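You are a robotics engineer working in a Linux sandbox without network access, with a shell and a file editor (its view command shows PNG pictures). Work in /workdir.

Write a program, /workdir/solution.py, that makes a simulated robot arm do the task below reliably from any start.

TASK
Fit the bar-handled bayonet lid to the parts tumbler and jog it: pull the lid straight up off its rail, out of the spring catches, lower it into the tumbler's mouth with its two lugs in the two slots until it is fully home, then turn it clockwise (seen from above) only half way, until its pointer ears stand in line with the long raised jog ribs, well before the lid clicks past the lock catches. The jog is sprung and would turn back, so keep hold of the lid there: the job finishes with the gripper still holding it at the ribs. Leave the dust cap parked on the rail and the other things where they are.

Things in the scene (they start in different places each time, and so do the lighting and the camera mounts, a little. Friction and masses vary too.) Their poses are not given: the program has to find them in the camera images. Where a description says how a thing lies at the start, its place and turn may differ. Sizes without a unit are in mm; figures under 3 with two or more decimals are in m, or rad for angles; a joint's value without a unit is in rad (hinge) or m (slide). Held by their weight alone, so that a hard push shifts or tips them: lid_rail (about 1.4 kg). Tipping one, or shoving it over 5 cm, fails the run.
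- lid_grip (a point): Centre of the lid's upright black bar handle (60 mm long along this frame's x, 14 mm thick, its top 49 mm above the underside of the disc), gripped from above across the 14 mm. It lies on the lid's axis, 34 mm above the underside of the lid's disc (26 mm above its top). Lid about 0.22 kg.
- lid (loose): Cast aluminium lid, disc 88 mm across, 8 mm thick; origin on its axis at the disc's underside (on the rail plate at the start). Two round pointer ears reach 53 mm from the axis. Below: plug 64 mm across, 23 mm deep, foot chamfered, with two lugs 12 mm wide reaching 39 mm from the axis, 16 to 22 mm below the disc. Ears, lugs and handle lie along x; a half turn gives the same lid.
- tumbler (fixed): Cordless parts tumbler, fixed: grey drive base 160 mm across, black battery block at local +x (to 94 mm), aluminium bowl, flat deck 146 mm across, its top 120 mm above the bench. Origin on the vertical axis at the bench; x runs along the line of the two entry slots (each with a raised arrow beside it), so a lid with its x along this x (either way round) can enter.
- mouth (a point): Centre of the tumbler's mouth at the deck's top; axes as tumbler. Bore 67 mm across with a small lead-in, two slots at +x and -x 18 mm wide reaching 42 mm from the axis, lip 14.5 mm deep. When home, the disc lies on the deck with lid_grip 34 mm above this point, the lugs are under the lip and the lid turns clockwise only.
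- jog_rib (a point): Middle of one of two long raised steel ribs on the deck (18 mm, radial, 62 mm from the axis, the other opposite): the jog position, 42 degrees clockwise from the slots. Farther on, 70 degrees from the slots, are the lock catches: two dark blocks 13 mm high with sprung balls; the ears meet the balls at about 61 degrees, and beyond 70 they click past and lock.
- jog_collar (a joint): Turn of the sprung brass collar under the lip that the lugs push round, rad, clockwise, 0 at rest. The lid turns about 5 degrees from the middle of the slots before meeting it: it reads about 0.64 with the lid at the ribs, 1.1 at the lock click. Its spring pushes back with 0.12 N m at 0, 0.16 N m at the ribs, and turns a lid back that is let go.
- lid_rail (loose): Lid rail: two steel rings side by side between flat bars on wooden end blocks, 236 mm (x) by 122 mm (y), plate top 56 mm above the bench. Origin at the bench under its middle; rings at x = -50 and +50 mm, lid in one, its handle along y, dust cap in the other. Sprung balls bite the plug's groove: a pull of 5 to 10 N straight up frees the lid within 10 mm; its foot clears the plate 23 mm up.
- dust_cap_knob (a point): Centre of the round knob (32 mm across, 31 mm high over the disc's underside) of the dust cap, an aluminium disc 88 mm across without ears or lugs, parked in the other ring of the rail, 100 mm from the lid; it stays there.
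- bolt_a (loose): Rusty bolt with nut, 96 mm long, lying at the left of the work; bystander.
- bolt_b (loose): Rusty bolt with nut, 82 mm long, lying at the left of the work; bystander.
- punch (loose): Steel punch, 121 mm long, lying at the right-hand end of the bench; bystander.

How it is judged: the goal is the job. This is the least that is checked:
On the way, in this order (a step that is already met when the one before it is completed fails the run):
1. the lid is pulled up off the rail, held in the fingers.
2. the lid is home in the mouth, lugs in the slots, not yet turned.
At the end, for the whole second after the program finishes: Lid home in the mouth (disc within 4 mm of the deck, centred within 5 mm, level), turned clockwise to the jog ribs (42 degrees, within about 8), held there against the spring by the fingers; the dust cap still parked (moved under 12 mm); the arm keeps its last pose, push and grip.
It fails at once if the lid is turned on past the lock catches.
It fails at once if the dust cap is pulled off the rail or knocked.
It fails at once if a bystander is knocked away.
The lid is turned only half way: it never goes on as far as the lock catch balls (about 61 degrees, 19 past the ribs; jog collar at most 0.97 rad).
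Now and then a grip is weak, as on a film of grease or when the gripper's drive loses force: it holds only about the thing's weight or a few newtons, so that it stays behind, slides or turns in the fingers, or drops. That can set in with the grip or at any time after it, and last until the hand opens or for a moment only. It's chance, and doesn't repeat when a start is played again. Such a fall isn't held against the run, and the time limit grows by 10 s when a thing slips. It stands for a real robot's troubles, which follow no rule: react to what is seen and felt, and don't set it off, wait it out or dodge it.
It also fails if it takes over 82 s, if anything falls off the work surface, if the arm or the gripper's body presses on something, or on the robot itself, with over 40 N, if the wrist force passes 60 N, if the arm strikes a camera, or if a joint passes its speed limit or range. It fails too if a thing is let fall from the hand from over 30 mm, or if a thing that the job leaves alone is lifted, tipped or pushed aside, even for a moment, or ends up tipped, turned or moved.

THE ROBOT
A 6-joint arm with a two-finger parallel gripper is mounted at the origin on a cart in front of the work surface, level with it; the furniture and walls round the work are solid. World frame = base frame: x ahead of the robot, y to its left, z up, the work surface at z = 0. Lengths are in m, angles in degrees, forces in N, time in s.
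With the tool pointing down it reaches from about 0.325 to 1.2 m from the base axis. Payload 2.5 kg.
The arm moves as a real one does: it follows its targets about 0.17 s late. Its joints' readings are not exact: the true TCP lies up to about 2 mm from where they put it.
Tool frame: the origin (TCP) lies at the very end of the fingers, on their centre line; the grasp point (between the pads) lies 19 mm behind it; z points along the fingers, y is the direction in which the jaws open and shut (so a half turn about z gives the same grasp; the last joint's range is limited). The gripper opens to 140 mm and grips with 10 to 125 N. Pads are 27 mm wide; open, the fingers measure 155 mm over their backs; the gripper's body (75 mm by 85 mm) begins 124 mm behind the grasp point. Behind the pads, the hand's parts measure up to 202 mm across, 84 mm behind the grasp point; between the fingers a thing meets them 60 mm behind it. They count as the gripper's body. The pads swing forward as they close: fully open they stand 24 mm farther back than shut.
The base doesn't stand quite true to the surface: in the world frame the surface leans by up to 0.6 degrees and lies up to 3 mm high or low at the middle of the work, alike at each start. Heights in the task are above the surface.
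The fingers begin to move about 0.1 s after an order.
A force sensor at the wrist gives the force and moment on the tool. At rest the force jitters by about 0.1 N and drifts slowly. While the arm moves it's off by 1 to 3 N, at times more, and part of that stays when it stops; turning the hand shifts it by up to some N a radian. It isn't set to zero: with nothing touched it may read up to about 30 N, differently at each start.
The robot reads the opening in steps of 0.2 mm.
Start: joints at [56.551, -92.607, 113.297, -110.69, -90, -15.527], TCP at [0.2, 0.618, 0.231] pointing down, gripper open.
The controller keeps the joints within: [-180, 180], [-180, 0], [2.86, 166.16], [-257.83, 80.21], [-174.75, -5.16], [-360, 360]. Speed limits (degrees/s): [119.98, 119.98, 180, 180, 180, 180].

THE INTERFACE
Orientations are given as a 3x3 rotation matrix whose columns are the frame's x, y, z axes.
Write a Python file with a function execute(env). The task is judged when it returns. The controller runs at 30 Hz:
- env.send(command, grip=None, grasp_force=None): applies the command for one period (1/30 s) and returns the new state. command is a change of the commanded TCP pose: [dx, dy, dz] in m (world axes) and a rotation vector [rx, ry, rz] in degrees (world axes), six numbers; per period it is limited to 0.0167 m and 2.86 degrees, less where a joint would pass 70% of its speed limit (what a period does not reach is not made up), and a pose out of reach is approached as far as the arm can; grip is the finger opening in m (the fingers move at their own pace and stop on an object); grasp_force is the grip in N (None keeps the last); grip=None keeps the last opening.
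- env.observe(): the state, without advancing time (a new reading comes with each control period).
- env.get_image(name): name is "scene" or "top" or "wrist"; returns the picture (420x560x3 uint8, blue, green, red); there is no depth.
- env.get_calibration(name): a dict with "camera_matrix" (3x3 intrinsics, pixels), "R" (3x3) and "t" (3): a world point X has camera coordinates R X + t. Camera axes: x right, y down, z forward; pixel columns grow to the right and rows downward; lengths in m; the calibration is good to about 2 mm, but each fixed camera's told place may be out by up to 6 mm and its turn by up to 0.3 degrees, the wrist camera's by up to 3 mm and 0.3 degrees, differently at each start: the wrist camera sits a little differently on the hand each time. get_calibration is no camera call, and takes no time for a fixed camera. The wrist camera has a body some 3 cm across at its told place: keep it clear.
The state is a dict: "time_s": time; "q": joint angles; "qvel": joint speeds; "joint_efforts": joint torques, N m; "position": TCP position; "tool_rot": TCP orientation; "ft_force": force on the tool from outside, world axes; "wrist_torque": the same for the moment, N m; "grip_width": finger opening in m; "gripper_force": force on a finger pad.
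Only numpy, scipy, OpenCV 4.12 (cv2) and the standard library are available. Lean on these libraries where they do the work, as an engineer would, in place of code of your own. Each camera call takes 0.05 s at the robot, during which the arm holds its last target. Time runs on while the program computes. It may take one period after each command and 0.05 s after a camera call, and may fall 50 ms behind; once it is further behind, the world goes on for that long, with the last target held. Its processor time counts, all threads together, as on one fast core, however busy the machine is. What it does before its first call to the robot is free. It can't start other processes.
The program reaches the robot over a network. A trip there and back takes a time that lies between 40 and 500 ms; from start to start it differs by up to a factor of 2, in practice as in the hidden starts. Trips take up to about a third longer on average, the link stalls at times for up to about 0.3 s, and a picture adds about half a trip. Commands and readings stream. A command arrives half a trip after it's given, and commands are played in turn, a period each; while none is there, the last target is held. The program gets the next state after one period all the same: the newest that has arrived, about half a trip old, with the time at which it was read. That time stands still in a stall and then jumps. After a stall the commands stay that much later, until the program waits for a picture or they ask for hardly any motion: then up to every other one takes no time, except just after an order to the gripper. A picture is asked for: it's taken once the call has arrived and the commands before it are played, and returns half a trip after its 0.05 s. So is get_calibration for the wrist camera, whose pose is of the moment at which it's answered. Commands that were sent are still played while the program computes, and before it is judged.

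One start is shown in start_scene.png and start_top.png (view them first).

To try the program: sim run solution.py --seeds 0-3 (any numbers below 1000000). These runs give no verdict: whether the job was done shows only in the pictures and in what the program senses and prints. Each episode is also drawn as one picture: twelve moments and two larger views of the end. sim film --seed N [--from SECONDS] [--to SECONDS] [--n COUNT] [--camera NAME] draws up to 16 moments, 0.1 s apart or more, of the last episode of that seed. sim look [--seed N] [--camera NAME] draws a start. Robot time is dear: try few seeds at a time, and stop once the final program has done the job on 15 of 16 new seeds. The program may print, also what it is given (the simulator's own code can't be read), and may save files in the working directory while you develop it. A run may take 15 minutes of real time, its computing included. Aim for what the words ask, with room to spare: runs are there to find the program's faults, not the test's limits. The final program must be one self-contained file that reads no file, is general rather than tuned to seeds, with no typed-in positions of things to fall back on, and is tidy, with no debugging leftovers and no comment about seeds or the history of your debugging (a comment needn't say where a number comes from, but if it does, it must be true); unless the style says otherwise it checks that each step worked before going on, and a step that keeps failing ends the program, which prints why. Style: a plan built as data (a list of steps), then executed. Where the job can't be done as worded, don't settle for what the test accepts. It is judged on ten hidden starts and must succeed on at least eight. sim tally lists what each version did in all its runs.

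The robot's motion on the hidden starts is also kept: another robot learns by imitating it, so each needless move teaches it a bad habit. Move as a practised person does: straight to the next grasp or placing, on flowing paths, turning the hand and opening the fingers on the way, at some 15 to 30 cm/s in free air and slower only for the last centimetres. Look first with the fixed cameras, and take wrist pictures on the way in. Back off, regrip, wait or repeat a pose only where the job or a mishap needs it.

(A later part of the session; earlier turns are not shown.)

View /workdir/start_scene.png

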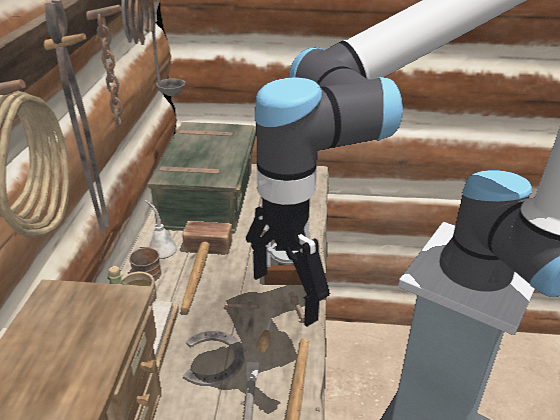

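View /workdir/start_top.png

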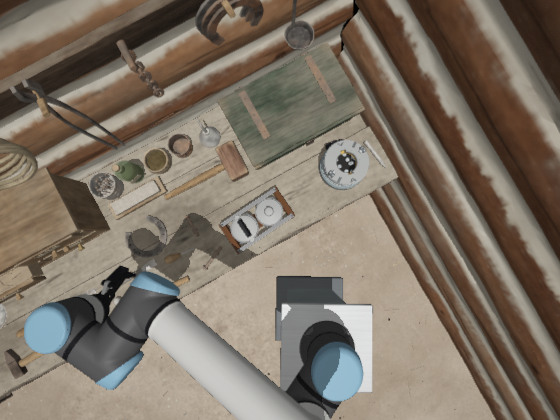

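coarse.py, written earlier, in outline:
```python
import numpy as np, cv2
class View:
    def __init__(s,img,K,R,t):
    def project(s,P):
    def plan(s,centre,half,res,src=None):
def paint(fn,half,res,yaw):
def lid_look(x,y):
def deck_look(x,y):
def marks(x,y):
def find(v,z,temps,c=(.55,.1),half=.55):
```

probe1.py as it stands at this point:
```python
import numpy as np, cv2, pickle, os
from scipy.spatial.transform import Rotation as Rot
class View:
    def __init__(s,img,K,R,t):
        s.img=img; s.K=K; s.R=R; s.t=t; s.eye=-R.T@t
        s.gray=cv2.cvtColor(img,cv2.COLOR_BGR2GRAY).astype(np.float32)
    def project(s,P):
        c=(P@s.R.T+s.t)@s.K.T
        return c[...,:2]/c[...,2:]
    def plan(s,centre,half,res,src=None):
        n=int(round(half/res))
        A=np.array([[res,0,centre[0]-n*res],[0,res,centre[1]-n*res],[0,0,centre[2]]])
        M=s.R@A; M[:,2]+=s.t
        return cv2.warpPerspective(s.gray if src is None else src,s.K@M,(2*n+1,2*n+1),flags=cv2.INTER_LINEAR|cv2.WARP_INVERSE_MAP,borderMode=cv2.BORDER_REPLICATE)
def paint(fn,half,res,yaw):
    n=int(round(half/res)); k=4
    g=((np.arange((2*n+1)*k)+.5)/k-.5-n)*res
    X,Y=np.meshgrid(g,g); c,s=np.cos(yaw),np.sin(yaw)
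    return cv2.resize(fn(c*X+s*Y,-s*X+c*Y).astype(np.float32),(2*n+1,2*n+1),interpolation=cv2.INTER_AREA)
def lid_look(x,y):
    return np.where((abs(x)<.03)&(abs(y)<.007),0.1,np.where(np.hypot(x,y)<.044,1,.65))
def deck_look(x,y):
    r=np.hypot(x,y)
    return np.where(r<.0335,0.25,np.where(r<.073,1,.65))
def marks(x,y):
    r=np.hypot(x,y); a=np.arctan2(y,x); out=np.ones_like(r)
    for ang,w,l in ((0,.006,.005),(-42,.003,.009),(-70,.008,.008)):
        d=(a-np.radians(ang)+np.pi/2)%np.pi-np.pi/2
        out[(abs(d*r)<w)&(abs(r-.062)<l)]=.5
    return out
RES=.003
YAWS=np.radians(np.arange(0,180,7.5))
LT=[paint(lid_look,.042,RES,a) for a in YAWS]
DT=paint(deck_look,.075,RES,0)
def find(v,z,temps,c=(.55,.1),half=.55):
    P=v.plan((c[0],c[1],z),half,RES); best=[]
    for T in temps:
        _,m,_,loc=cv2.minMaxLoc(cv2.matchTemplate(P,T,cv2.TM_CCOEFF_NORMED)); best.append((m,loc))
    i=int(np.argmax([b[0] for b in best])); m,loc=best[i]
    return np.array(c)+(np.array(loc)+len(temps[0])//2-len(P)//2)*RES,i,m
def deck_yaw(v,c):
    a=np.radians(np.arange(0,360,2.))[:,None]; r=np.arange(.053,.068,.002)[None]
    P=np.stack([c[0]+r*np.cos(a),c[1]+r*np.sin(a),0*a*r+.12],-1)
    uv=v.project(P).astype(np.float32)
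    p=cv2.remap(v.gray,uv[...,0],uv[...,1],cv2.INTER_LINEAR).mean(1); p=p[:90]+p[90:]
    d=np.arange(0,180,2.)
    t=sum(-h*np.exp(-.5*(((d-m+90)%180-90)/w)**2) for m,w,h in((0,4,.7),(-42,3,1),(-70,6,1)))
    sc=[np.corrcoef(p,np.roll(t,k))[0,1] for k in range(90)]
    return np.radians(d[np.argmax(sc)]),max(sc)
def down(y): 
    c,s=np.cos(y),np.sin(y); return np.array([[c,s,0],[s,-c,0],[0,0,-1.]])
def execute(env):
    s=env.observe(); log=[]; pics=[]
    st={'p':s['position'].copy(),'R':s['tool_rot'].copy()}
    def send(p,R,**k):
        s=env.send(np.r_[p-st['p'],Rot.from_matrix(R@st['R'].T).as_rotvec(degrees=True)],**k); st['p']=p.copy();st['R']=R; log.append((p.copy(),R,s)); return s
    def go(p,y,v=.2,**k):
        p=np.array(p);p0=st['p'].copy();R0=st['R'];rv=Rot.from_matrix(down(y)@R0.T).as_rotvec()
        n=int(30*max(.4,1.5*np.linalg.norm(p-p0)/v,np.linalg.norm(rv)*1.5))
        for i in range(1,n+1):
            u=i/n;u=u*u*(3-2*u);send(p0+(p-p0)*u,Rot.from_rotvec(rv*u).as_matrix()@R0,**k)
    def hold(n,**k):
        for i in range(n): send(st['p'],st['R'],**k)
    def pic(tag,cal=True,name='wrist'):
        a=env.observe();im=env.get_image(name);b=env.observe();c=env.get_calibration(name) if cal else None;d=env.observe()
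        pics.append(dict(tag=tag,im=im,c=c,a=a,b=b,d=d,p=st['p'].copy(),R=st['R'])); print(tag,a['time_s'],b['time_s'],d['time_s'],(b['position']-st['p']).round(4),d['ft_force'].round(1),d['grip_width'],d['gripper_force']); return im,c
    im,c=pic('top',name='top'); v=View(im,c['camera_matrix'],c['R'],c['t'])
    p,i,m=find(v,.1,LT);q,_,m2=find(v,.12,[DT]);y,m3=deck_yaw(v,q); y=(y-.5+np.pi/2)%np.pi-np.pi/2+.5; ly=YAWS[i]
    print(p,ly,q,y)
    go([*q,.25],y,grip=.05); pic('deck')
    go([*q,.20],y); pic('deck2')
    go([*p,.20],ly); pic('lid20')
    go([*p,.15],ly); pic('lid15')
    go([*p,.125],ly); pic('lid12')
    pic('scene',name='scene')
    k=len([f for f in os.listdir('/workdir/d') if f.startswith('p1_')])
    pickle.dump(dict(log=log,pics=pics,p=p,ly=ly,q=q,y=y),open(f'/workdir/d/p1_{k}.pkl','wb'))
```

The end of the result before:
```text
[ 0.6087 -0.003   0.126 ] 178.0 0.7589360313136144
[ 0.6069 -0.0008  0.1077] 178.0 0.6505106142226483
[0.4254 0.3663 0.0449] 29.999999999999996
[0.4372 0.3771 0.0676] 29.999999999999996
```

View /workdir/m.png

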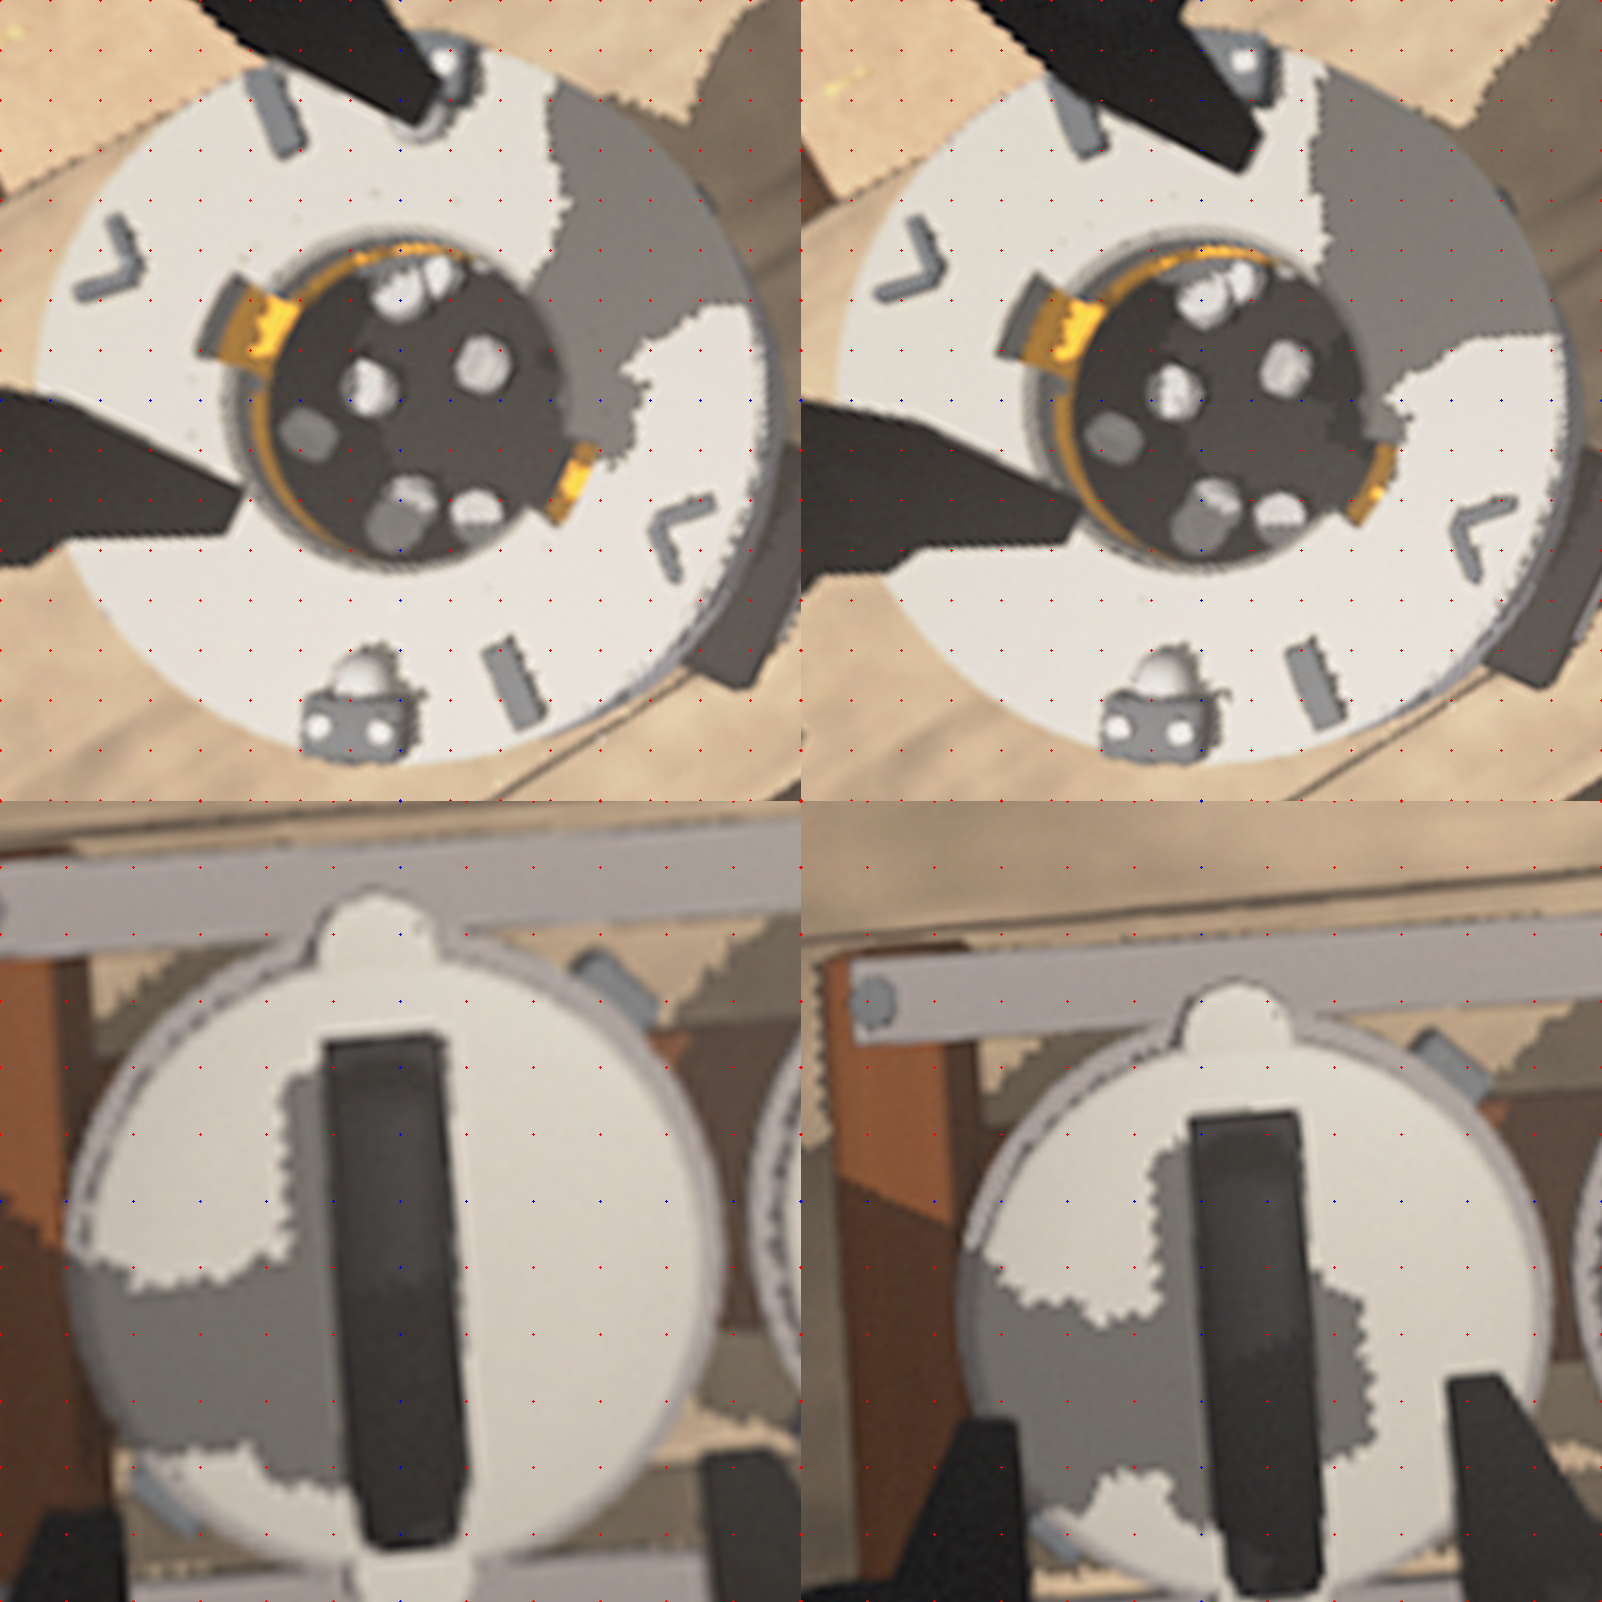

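```bash
cd /workdir; python3 -c "
import cv2,numpy as np,pickle
d=pickle.load(open('d/p1_0.pkl','rb'))
a=d['pics'][5]['im'][150:280,225:355];b=d['pics'][6]['im'][190:320,215:345];c=d['pics'][1]['im'][0:130,0:130]
cv2.imwrite('m.png',cv2.resize(np.hstack([a,b,c]),None,fx=5,fy=5,interpolation=cv2.INTER_NEAREST))
g=cv2.cvtColor(d['pics'][5]['im'],6)
np.set_printoptions(linewidth=250)
print(g[184,275:303]);print(g[200,275:303]);print(g[205,318:345]);print(g[155:190,289]);print(g[250:275,288]);print(g[232,236:260]);print(g[232,310:330]);print(g[218:235,320])
"
```

View /workdir/m.png

```text
[206 207 209 184 200 152  61  71  73  72  71  68  68  69  71  68  69  70  72  76  76  78  73  78 181 215 211 211]
[113 114 115 117 103  73  55  55  61  63  65  67  66  68  68  73  71  72  73  73  69  66  59 136 196 209 206 206]
[206 206 206 205 205 206 207 206 205 206 205 206 205 200 186 167 165 145  99  74  77  75  76 132 163 166 128]
[160 160 159 160 135 167 211 212 210 209 210 209 208 207 206 206 209 212 212 211 212 210 211 211 214 194 126  61  73  71  63  61  61  62  60]
[ 49  47  43  44  43  44  93 170 201 198 196 196 197 190 166 148 150 156 170 183 184 182 183 181 180]
[ 55  39  32  30  30  29  32  36  31  36  36  33  32  30  89 110 108 109 109 109 110 109 109 109]
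[199 198 200 199 199 200 192 126  47  54  55  57  57  57  57  56  57  55  52  70]
[203 202 203 201 200 201 206 158  62  54  55  55  54  56  55  56  55]
```

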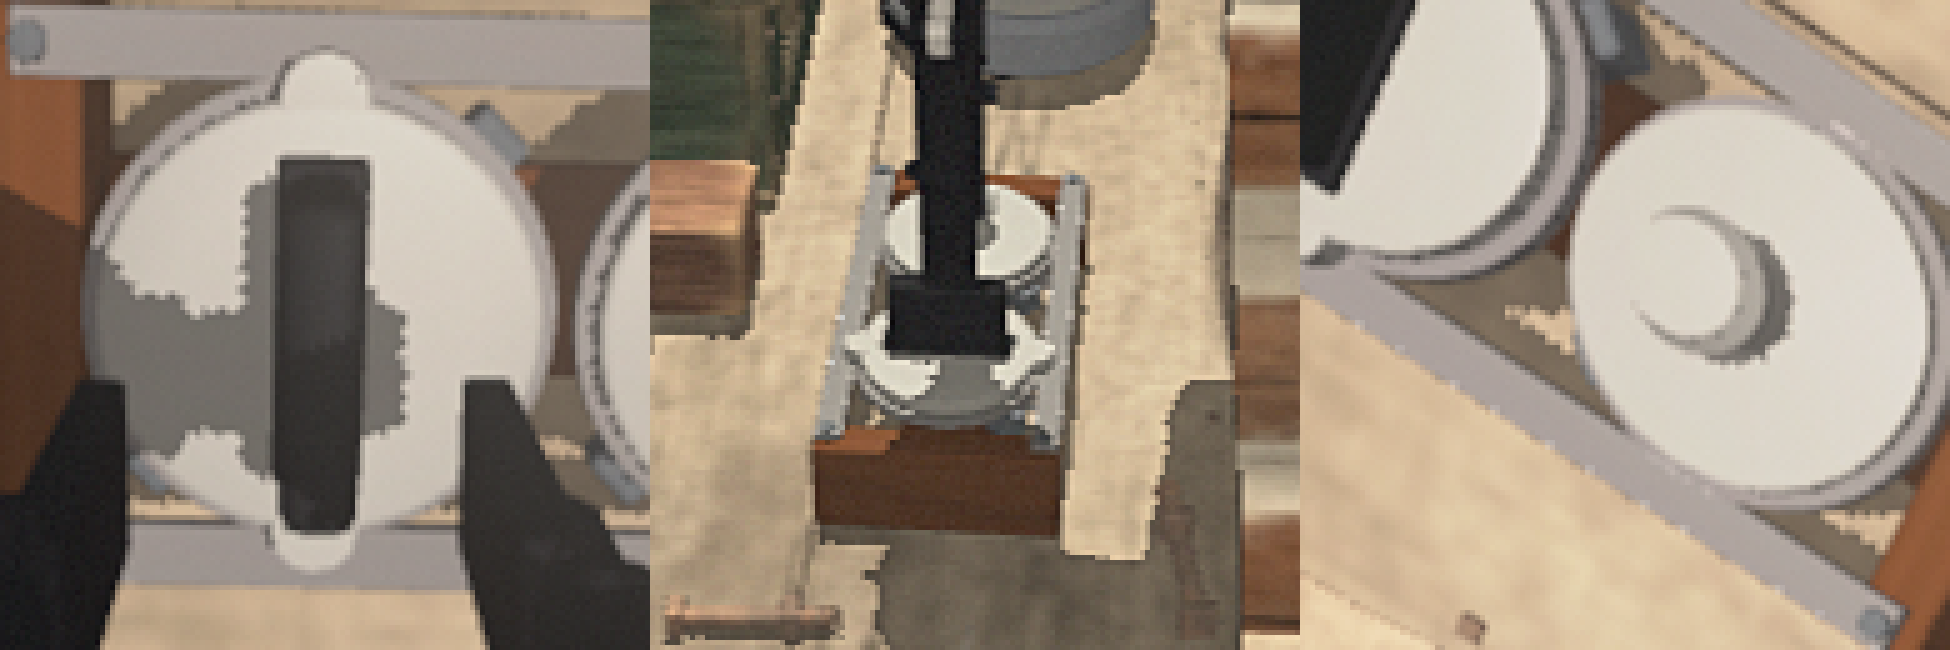

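```bash
cd /workdir; cat > fine.py <<'E'
from coarse import *
from scipy.optimize import least_squares
from scipy.spatial.transform import Rotation as Rot
def rotz(a): return Rot.from_euler('z',a).as_matrix()
def arc(r,z,a0=0,a1=360,n=90,c=(0,0)):
    a=np.radians(np.linspace(a0,a1,n,endpoint=a1-a0<360)); N=np.c_[np.cos(a),np.sin(a),0*a]
    return np.c_[N*r+[c[0],c[1],z],N]
def line(a,b,normal,n):
    return np.c_[np.linspace(a,b,n),np.tile(normal,(n,1))]
def edges(v,P,N,reach):
    uv=v.project(P); n=v.project(P+N*1e-3)-uv; n/=np.linalg.norm(n,axis=1,keepdims=True)
    o=np.arange(-reach-.5,reach+.51,.25)
    S=(uv[:,None]+n[:,None]*o[None,:,None]).astype(np.float32)
    pr=cv2.remap(v.smooth,S[...,0],S[...,1],cv2.INTER_CUBIC,borderMode=cv2.BORDER_REPLICATE)
    g=pr[:,:-4]-pr[:,4:]; rel=g/(pr[:,:-4]+10)
    k=(g*np.exp(-.5*(o[2:-2]/reach)**2)).argmax(1); i=np.arange(len(k))
    ok=(k>0)&(k<g.shape[1]-1)&(rel[i,k]>.04)
    return uv+n*o[2:-2][k][:,None],n,ok
def fit(v,M,pose,free,reaches,seen):
    pose=np.array(pose,float)
    def place(p): R=rotz(p[3]); return M[:,:3]@R.T+p[:3],M[:,3:]@R.T
    for reach in reaches:
        P,N=place(pose); m,n,ok=edges(v,P,N,reach); vis=seen(v.project(P)); ok&=vis
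        def res(x):
            p=pose.copy();p[free]+=x
            return ((v.project(place(p)[0])-m)*n).sum(1)
        x=least_squares(lambda x:res(x)[ok],np.zeros(len(free)),loss='cauchy',f_scale=reach/5,x_scale=np.array([1e-3,1e-3,3e-3,.02])[free],max_nfev=10).x
        r=res(x); pose[free]+=x
    return pose,r,ok,vis,m
E
cat > t2.py <<'E'
from fine import *
import pickle
np.set_printoptions(precision=4,suppress=True,linewidth=200)
d=pickle.load(open('d/p1_0.pkl','rb'))
def V(p):
    c=p['c'];v=View(p['im'],c['camera_matrix'],c['R'],c['t']);v.smooth=cv2.GaussianBlur(v.gray,(0,0),.5);return v
G={'sideL':line((-.022,.007,.047),(.022,.007,.047),(0,-1,0),20),'sideR':line((-.022,-.007,.047),(.022,-.007,.047),(0,1,0),20),
 'near':line((.033,-.006,.008),(.033,.006,.008),(-1,0,0),8),'far':line((-.029,-.004,.048),(-.029,.004,.048),(1,0,0),6),
 'earN':arc(.009,.008,-70,70,12,(.044,0)),'earF':arc(.009,.008,120,240,10,(-.044,0)),'disc1':arc(.044,.008,16,164,50),'disc2':arc(.044,.008,196,344,50)}
M=np.vstack(list(G.values()));lab=np.concatenate([[k]*len(g) for k,g in G.items()])
seen=lambda uv:(uv[:,1]<222)|(abs(uv[:,0]-284)<30)
out=[]
for i in (3,4,5):
    v=V(d['pics'][i]);q,k,m=find(v,.085,LT,d['p'],.08)
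    p=fit(v,M[:54],[*q,.056,YAWS[k]],[0,1,3],(6,3),seen)[0];print(p)
    p,r,ok,vis,m=fit(v,M,p,[0,1,2,3],(3,2,1.5,1.5),seen);print(p,np.degrees(p[3]),{k:(np.median(r[(lab==k)&ok]).round(2),((lab==k)&ok).sum()) for k in G})
    im=cv2.resize(v.img,None,fx=5,fy=5,interpolation=cv2.INTER_CUBIC)
    for u in v.project(M[:,:3]@rotz(p[3]).T+p[:3])[vis]: cv2.circle(im,tuple(((u+.5)*5).astype(int)),2,(0,0,255),-1)
    out.append(im[700:1450,1100:1750])
    s=d['pics'][i]['d'];T=s['tool_rot'];w=s['grip_width']/2
    F=np.vstack([line((-.01,w,0),(.011,w,0),(0,1,0),12),line((-.01,-w,0),(.011,-w,0),(0,-1,0),12),line((.0135,w+.0015,0),(.0135,w+.005,0),(-1,0,0),4),line((.0135,-w-.0015,0),(.0135,-w-.005,0),(-1,0,0),4)])
    F[:,2]-=.003
    vt=View(v.img,v.K,v.R@T,v.R@s['position']+v.t);vt.smooth=v.smooth
    p,r,ok,vis,m=fit(vt,F,[0,0,0,0],[0,1],(7,3,1.5),lambda uv:uv[:,0]>0);print('fing',p,r.round(1),ok*1)
cv2.imwrite('m.png',np.hstack(out))
E
python3 t2.py
```

View /workdir/m.png

```text
[0.4201 0.3645 0.056  0.4843]
[0.4192 0.3644 0.0522 0.4905] 28.10276235974458 {'sideL': (np.float64(0.76), np.int64(20)), 'sideR': (np.float64(0.74), np.int64(20)), 'near': (np.float64(-0.0), np.int64(8)), 'far': (np.float64(-0.2), np.int64(6)), 'earN': (np.float64(0.01), np.int64(12)), 'earF': (np.float64(0.19), np.int64(10)), 'disc1': (np.float64(-0.02), np.int64(50)), 'disc2': (np.float64(-0.01), np.int64(49))}
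fing [-0.0013 -0.0023  0.      0.    ] [-0.2 -0.2 -0.2 -0.2 -0.2 -0.2 -0.2 -0.2 -0.4 -0.2 -0.2 -0.2 -0.3 -0.3 -0.3 -0.3 -0.6 -0.6 -0.6 -0.6 -0.6 -0.6 -0.3 -0.3 -0.  -0.  -0.   0.2 -0.  -0.  -0.5 -0. ] [1 1 1 1 1 1 1 1 1 1 1 1 1 1 1 1 1 1 1 1 1 1 1 1 1 1 1 1 1 1 1 1]
[0.4269 0.3643 0.056  0.4992]
[0.4269 0.3641 0.0582 0.4993] 28.60679465722629 {'sideL': (np.float64(0.51), np.int64(20)), 'sideR': (np.float64(0.12), np.int64(20)), 'near': (np.float64(nan), np.int64(0)), 'far': (np.float64(-0.62), np.int64(6)), 'earN': (np.float64(-0.99), np.int64(3)), 'earF': (np.float64(0.96), np.int64(10)), 'disc1': (np.float64(0.01), np.int64(45)), 'disc2': (np.float64(0.01), np.int64(41))}
fing [-0.0012 -0.0023  0.      0.    ] [-0.2 -0.2 -0.2 -0.2 -0.2 -0.2 -0.2 -0.2  0.1 -0.2 -0.4 -0.4 -0.3 -0.1 -0.1 -0.3 -0.6 -0.3 -0.3 -0.3 -0.3 -0.3 -0.3 -0.1  0.   0.   0.   0.  -0.7 -0.2  0.   0. ] [1 1 1 1 1 1 1 1 1 1 1 1 1 1 1 1 1 1 1 1 1 1 1 1 1 1 1 1 1 1 1 1]
[0.4223 0.3617 0.056  0.512 ]
[0.4218 0.3613 0.0578 0.4907] 28.117481337725916 {'sideL': (np.float64(0.51), np.int64(19)), 'sideR': (np.float64(0.23), np.int64(20)), 'near': (np.float64(0.76), np.int64(8)), 'far': (np.float64(nan), np.int64(0)), 'earN': (np.float64(0.19), np.int64(12)), 'earF': (np.float64(nan), np.int64(0)), 'disc1': (np.float64(-0.02), np.int64(31)), 'disc2': (np.float64(-0.02), np.int64(26))}
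fing [-0.0013 -0.0023  0.      0.    ] [-0.1 -0.3 -0.3 -0.1 -0.1 -0.3 -0.6 -0.3 -0.3 -0.3 -0.6 -0.6 -0.2 -0.4 -0.2 -0.2 -0.4 -0.2  0.1 -0.4 -0.4 -0.2 -0.2 -0.2  0.   0.   0.   0.  -0.2  0.   0.   0. ] [1 1 1 1 1 1 1 1 1 1 1 1 1 1 1 1 1 1 1 1 1 1 1 1 1 1 1 1 1 1 1 1]
numpy/_core/fromnumeric.py:3860: RuntimeWarning: Mean of empty slice.
  return _methods._mean(a, axis=axis, dtype=dtype,
numpy/_core/_methods.py:144: RuntimeWarning: invalid value encountered in scalar divide
  ret = ret.dtype.type(ret / rcount)
```

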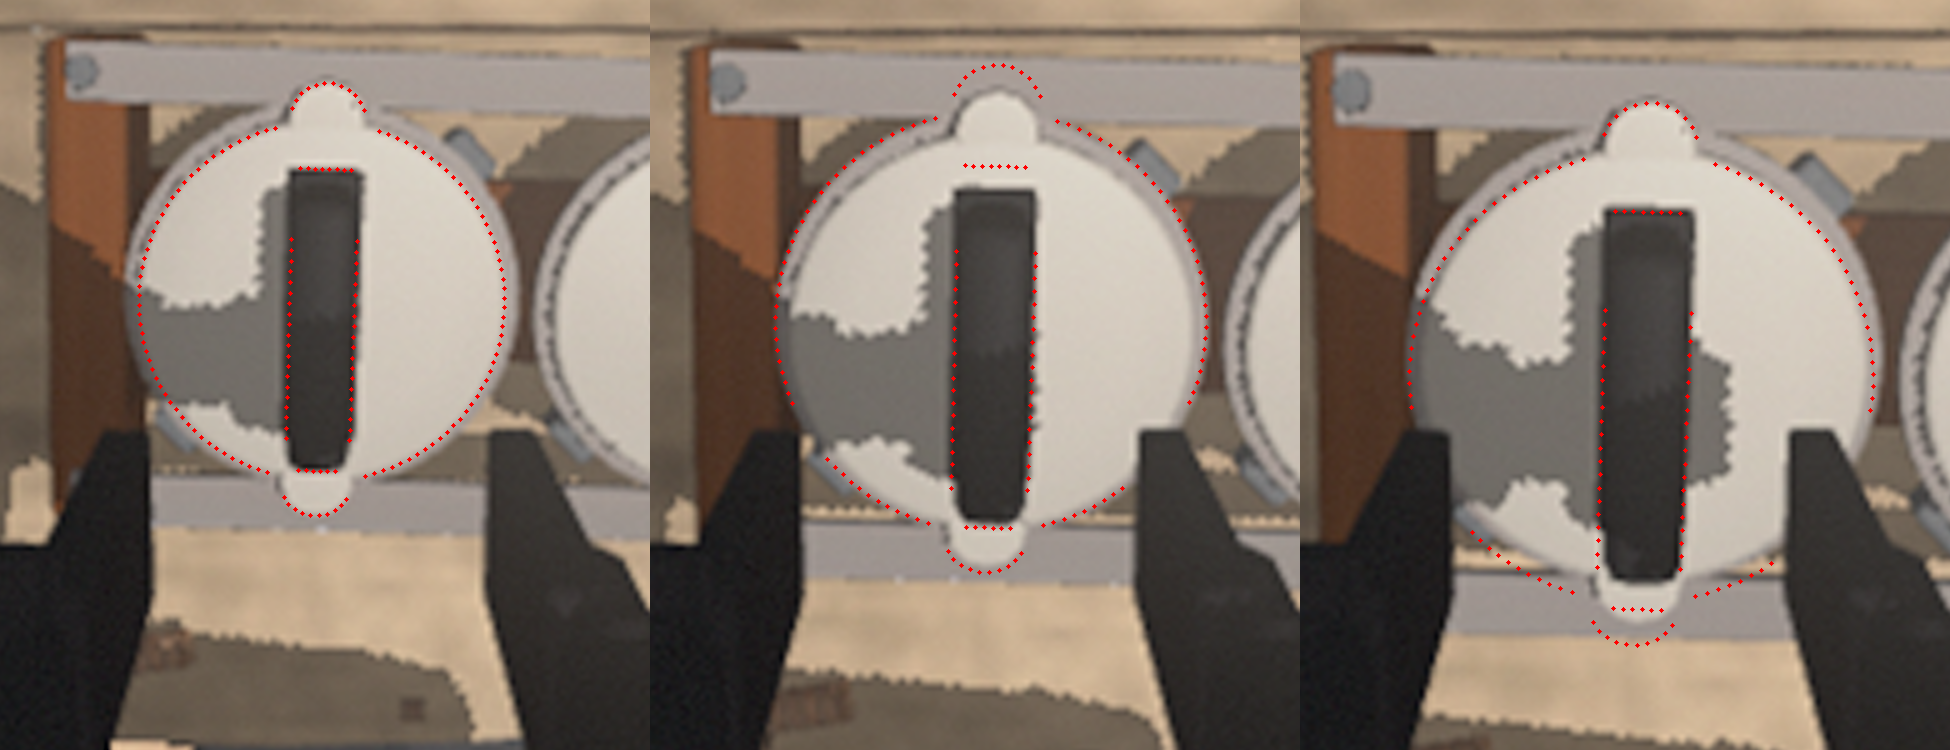

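```bash
cd /workdir; python3 - <<'E'
s=open('probe1.py').read()
head,body=s.split('def down(y)')
body='def down(y)'+body.split("    go([*q,.25]")[0]
open('probe2.py','w').write(head+open('fine.py').read().split('\n',1)[1]+body+'''
    def V(im,c):
        v=View(im,c['camera_matrix'],c['R'],c['t']);v.smooth=cv2.GaussianBlur(v.gray,(0,0),.5);return v
    M=np.vstack([line((-.022,.0076,.047),(.022,.0076,.047),(0,-1,0),20),line((-.022,-.0076,.047),(.022,-.0076,.047),(0,1,0),20),line((.033,-.006,.008),(.033,.006,.008),(-1,0,0),8),line((-.029,-.004,.048),(-.029,.004,.048),(1,0,0),6),arc(.009,.008,-70,70,12,(.044,0)),arc(.009,.008,120,240,10,(-.044,0)),arc(.044,.008,16,164,50),arc(.044,.008,196,344,50)])
    seen=lambda uv:(uv[:,1]<222)|(abs(uv[:,0]-284)<30)
    go([*p,.22],ly,v=.3,grip=.06);go([*p,.14],ly);hold(10); v=V(*pic('lid'))
    c,k,m=find(v,.085,LT,p,.08)
    L=fit(v,M[:54],[*c,.056,YAWS[k]],[0,1,2,3],(6,3),seen)[0];print(L)
    L,r,ok,vis,m=fit(v,M,L,[0,1,2,3],(2,1.5,1.5),seen);print(L,(ok&(abs(r)<.6)).sum(),vis.sum())
    s=env.observe();T=s['tool_rot'];w=s['grip_width']/2
    F=np.vstack([line((-.01,w,0),(.011,w,0),(0,1,0),12),line((-.01,-w,0),(.011,-w,0),(0,-1,0),12),line((.0135,w+.0015,0),(.0135,w+.005,0),(-1,0,0),4),line((.0135,-w-.0015,0),(.0135,-w-.005,0),(-1,0,0),4)]);F[:,2]-=.003
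    vt=View(v.img,v.K,v.R@T,v.R@s['position']+v.t);vt.smooth=v.smooth
    f=fit(vt,F,[0,0,0,0],[0,1],(7,3,1.5),lambda uv:uv[:,0]>0)[0];print('fing',f)
    g=L[:3]-T@f[:3]+[0,0,.017]
    go([*g[:2],.12],L[3]);go(g,L[3],v=.1);hold(10);pic('open');hold(30,grip=0.,grasp_force=40);pic('shut')
    f0=env.observe()['ft_force'].copy();marks=[len(log)]
    for i in range(80):
        s=send(st['p']-[0,0,.00005],st['R'])
        if s['ft_force'][2]-f0[2]>10:break
    hold(20);marks.append(len(log))
    go(g+[0,0,.05],L[3],v=.06);hold(5);marks.append(len(log));go([*g[:2],.21],L[3],v=.25);hold(10);pic('inhand')
    go([*q,.21],y,v=.3);hold(10);pic('h21');go([*q,.19],y);hold(10);pic('h19')
    k=len([f for f in os.listdir('/workdir/d') if f.startswith('p2_')])
    pickle.dump(dict(log=log,pics=pics,p=p,ly=ly,q=q,y=y,L=L,f=f,g=g,marks=marks),open(f'/workdir/d/p2_{k}.pkl','wb'))
''')
E
sim run probe2.py --seeds 2; python3 -c "
import cv2,numpy as np,pickle
np.set_printoptions(precision=4,suppress=True)
d=pickle.load(open('d/p2_0.pkl','rb'))
im=[cv2.resize(p['im'][100:320,175:395],None,fx=3,fy=3,interpolation=cv2.INTER_CUBIC) for p in d['pics'][1:]]
cv2.imwrite('m.png',np.vstack([np.hstack(im[:3]),np.hstack(im[3:6])]))
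m=d['marks']
for p,R,s in d['log'][m[0]-30:m[2]:2]: print(round(s['time_s'],2),(p-d['g'])*1e3,((s['position']-d['g'])*1e3).round(2),s['ft_force'].round(1),s['wrist_torque'].round(2),round(s['grip_width'],4),round(s['gripper_force'],1))
"
```

View /workdir/m.png

```text
seed 2: ran (19.21 s, 0.12 s of it while the program computed)
  peaks (forces smoothed over 0.04 s; joint_speed as a share of its limit): {'wrist_N': 23.65, 'joint_speed': 0.29}
  printed:
    top 0.0 0.3333 0.3333 [0. 0. 0.] [ -0.2  -2.8 -10.9] 0.13991900000000002 0.0
    [0.529 0.106] 0.2617993877991494 [0.43  0.319] 0.06981317007977328
    lid 4.325 4.7333 5.1167 [0.     0.     0.0002] [ -0.6  -3.2 -10.8] 0.059998 0.0
    [0.52815617 0.10356745 0.05370534 0.28822174]
    [0.52814036 0.10352095 0.05395767 0.28751973] 144 151
    fing [-0.00248016  0.00079459  0.          0.        ]
    open 6.6333 7.125 7.4417 [ 0. -0.  0.] [ -0.7  -3.1 -10.7] 0.059998 0.0
    shut 8.4333 8.9667 9.2417 [ 0.0002 -0.0001  0.0002] [-0.5 -3.2 -9.1] 0.012595 39.49568688869476
    inhand 13.0 13.625 13.9417 [-0.0001  0.     -0.0002] [ -0.6  -3.2 -13.4] 0.012595 39.116565585136414
    h21 15.425 15.9583 16.2417 [-0.0001 -0.0001 -0.0002] [ -0.8  -3.1 -13.2] 0.012595 39.1130930185318
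    h19 16.9417 17.475 17.775 [-0.0002 -0.0001 -0.0002] [ -0.8  -3.2 -13.3] 0.012595 39.11378502845764
seed 2 drawn, picture: /workdir/pics/film_3_2.png
1 run
7.48 [0. 0. 0.] [0.02 0.01 0.02] [ -0.7  -3.1 -10.8] [ 0.19  0.02 -0.02] 0.06 0.0
7.55 [0. 0. 0.] [0.04 0.03 0.05] [ -0.7  -3.1 -10.7] [ 0.19  0.01 -0.02] 0.06 0.0
7.61 [0. 0. 0.] [0.   0.01 0.01] [ -0.6  -3.  -10.7] [ 0.19  0.01 -0.02] 0.06 0.0
7.67 [0. 0. 0.] [0.03 0.03 0.02] [ -0.7  -3.2 -10.7] [ 0.19  0.02 -0.03] 0.06 0.0
7.74 [0. 0. 0.] [ 0.04 -0.01  0.03] [ -0.8  -3.1 -10.7] [ 0.19  0.02 -0.01] 0.06 0.0
7.83 [0. 0. 0.] [ 0.01 -0.    0.02] [ -0.7  -3.  -10.8] [ 0.19  0.02 -0.02] 0.06 0.0
7.88 [0. 0. 0.] [0.03 0.01 0.03] [ -0.7  -3.2 -10.9] [ 0.2   0.01 -0.02] 0.0522 0.0
7.95 [0. 0. 0.] [0.02 0.01 0.02] [ -0.7  -3.1 -10.8] [ 0.19  0.   -0.02] 0.0355 0.0
8.03 [0. 0. 0.] [0.02 0.01 0.02] [ -0.7  -3.1 -10.8] [ 0.18  0.01 -0.02] 0.0167 0.0
8.08 [0. 0. 0.] [ 0.22 -0.03  0.19] [-0.4 -3.3 -9.5] [ 0.03 -0.06 -0.02] 0.0126 39.5
8.15 [0. 0. 0.] [ 0.16 -0.03  0.13] [-0.4 -3.2 -9.1] [ 0.09 -0.03 -0.02] 0.0126 39.5
8.17 [0. 0. 0.] [ 0.2  -0.06  0.17] [-0.5 -3.3 -9. ] [ 0.1  -0.03 -0.01] 0.0126 39.5
8.23 [0. 0. 0.] [ 0.22 -0.05  0.2 ] [-0.5 -3.2 -9. ] [ 0.09 -0.04 -0.02] 0.0126 39.5
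8.35 [0. 0. 0.] [ 0.21 -0.03  0.17] [-0.5 -3.2 -8.9] [ 0.1  -0.03 -0.01] 0.0126 39.5
8.4 [0. 0. 0.] [ 0.2  -0.05  0.16] [-0.5 -3.2 -9. ] [ 0.1  -0.05 -0.02] 0.0126 39.5
9.28 [ 0.    0.   -0.05] [ 0.21 -0.05  0.17] [-0.4 -3.3 -9.1] [ 0.1  -0.04 -0.01] 0.0126 39.5
9.34 [ 0.    0.   -0.15] [ 0.18 -0.04  0.15] [-0.5 -3.2 -9. ] [ 0.1  -0.04 -0.02] 0.0126 39.5
9.42 [ 0.    0.   -0.25] [ 0.2  -0.01  0.16] [-0.6 -3.3 -9.1] [ 0.09 -0.04 -0.01] 0.0126 39.5
9.48 [ 0.    0.   -0.35] [ 0.19 -0.04  0.17] [-0.6 -3.2 -9. ] [ 0.1  -0.04 -0.03] 0.0126 39.5
9.54 [ 0.    0.   -0.45] [ 0.2  -0.02  0.18] [-0.5 -3.3 -9.1] [ 0.1  -0.05 -0.01] 0.0126 39.5
9.6 [ 0.    0.   -0.55] [ 0.18 -0.01  0.15] [-0.5 -3.3 -9. ] [ 0.1  -0.04 -0.01] 0.0126 39.5
9.62 [ 0.    0.   -0.65] [ 0.21 -0.04  0.17] [-0.6 -3.2 -8.9] [ 0.09  0.   -0.02] 0.0126 39.5
9.69 [ 0.    0.   -0.75] [ 0.21 -0.06  0.16] [-1.2 -3.2 -7.8] [ 0.09  0.21 -0.02] 0.0126 39.6
9.8 [ 0.    0.   -0.85] [ 0.25 -0.04  0.13] [-2.  -3.1 -5.3] [ 0.17  0.52 -0.03] 0.0126 39.9
9.84 [ 0.    0.   -0.95] [ 0.31 -0.04  0.13] [-2.3 -3.1 -4.3] [ 0.2   0.58 -0.02] 0.0126 40.0
9.93 [ 0.    0.   -1.05] [ 0.41 -0.06  0.1 ] [-2.6 -3.  -2.7] [ 0.23  0.7  -0.03] 0.0126 40.3
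10.0 [ 0.    0.   -1.15] [ 0.48 -0.06  0.09] [-3.  -2.8 -1.1] [ 0.25  0.81 -0.02] 0.0126 40.4
10.07 [ 0.    0.   -1.25] [ 0.59 -0.05  0.07] [-3.4 -2.8  0.7] [ 0.27  0.99 -0.03] 0.0126 40.6
10.14 [ 0.   0.  -1.3] [ 0.66 -0.07  0.03] [-4.1 -2.6  2.8] [ 0.31  1.26 -0.03] 0.0128 40.9
10.21 [ 0.   0.  -1.3] [ 0.76 -0.07  0.06] [-5.  -2.6  4.7] [ 0.33  1.52 -0.03] 0.0128 41.1
10.27 [ 0.   0.  -1.3] [ 0.82 -0.07  0.02] [-5.1 -2.6  6.2] [ 0.38  1.62 -0.03] 0.0128 41.3
10.32 [ 0.   0.  -1.3] [ 0.9  -0.08  0.01] [-5.3 -2.4  7.3] [ 0.4   1.73 -0.03] 0.0128 41.4
10.35 [ 0.   0.  -1.3] [ 0.94 -0.09  0.  ] [-5.6 -2.4  8.2] [ 0.41  1.78 -0.04] 0.0128 41.5
10.47 [ 0.   0.  -1.3] [ 1.11 -0.1  -0.02] [-6.2 -2.3 10.8] [ 0.45  1.97 -0.04] 0.0128 41.8
10.53 [ 0.   0.  -1.3] [ 1.18 -0.13 -0.02] [-6.2 -2.2 11.2] [ 0.47  2.02 -0.03] 0.0128 41.8
10.59 [ 0.   0.  -1.3] [ 1.21 -0.12 -0.03] [-6.3 -2.3 11.7] [ 0.47  2.05 -0.04] 0.0128 41.9
10.68 [ 0.   0.  -1.3] [ 1.21 -0.13 -0.03] [-6.4 -2.2 11.7] [ 0.48  2.05 -0.04] 0.0128 41.9
10.72 [ 0.   0.  -1.3] [ 1.21 -0.11 -0.06] [-6.3 -2.1 11.9] [ 0.47  2.09 -0.03] 0.0128 41.9
10.75 [ 0.      0.     -1.1953] [ 1.26 -0.1  -0.01] [-6.4 -2.1 11.9] [ 0.46  2.09 -0.04] 0.0128 41.9
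10.82 [ 0.      0.     -0.3913] [ 1.25 -0.11 -0.01] [-6.4 -2.2 12. ] [ 0.47  2.11 -0.04] 0.0128 41.9
10.94 [0.     0.     1.1307] [ 1.24 -0.11 -0.03] [-6.5 -2.2 12. ] [ 0.47  2.11 -0.04] 0.0128 41.9
11.01 [0.    0.    3.281] [ 1.27 -0.09  0.02] [-6.5 -2.2 12.1] [ 0.47  2.13 -0.04] 0.0128 41.9
11.07 [0.     0.     5.9698] [ 1.23 -0.1  -0.03] [-6.4 -2.2 12. ] [ 0.47  2.12 -0.04] 0.0128 41.9
11.13 [0.     0.     9.1073] [ 1.23 -0.11 -0.03] [-6.4 -2.3 12. ] [ 0.47  2.1  -0.04] 0.0128 41.9
11.14 [ 0.      0.     12.6039] [ 1.26 -0.13 -0.01] [-6.4 -2.2 12. ] [ 0.47  2.12 -0.04] 0.0128 41.9
11.21 [ 0.      0.     16.3697] [ 1.2  -0.12 -0.02] [-4.5 -2.4  8.7] [ 0.45  1.47 -0.04] 0.0128 41.6
11.35 [ 0.     0.    20.315] [ 0.3  -0.01  0.29] [ -0.9  -3.2 -13.9] [ 0.21 -0.   -0.02] 0.0126 39.1
11.42 [ 0.    0.   24.35] [-0.18  0.03  1.28] [ -0.2  -3.2 -13.7] [ 0.11 -0.09 -0.02] 0.0126 39.0
11.47 [ 0.     0.    28.385] [-0.24  0.03  2.91] [ -0.5  -3.1 -15.5] [ 0.19 -0.11 -0.03] 0.0126 38.9
11.54 [ 0.      0.     32.3303] [-0.39  0.05  5.23] [ -0.1  -3.6 -15.7] [ 0.13 -0.15 -0.04] 0.0126 38.8
11.61 [ 0.      0.     36.0961] [-0.32  0.02  8.2 ] [ -0.4  -3.1 -15. ] [ 0.13 -0.14 -0.04] 0.0126 39.0
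11.68 [ 0.      0.     39.5927] [-0.24  0.02 11.57] [ -0.7  -3.4 -13.3] [ 0.16 -0.1  -0.03] 0.0126 39.2
11.74 [ 0.      0.     42.7302] [-0.11  0.02 15.28] [ -0.3  -2.8 -13.1] [ 0.17 -0.07 -0.01] 0.0126 39.1
11.74 [ 0.     0.    45.419] [-0.11  0.02 15.28] [ -0.3  -2.8 -13.1] [ 0.17 -0.07 -0.01] 0.0126 39.1
11.8 [ 0.      0.     47.5693] [-0.15  0.04 18.56] [ -1.1  -3.2 -13. ] [ 0.18  0.02 -0.02] 0.0126 39.1
11.91 [ 0.      0.     49.0913] [-0.11  0.02 24.85] [ -0.4  -3.  -12.7] [ 0.19 -0.   -0.03] 0.0126 39.1
11.99 [ 0.      0.     49.8953] [-0.16  0.03 29.1 ] [ -0.8  -3.2 -12.9] [ 0.19  0.02 -0.01] 0.0126 39.1
12.07 [ 0.  0. 50.] [-0.14  0.03 33.03] [ -0.4  -3.  -13.4] [ 0.19  0.02 -0.01] 0.0126 39.1
12.13 [ 0.  0. 50.] [-0.15  0.06 36.49] [ -0.3  -3.  -13.9] [ 0.2   0.   -0.02] 0.0126 39.1
12.2 [ 0.  0. 50.] [-0.1   0.02 39.8 ] [ -0.3  -3.6 -13. ] [ 0.19  0.01 -0.02] 0.0126 39.1
```

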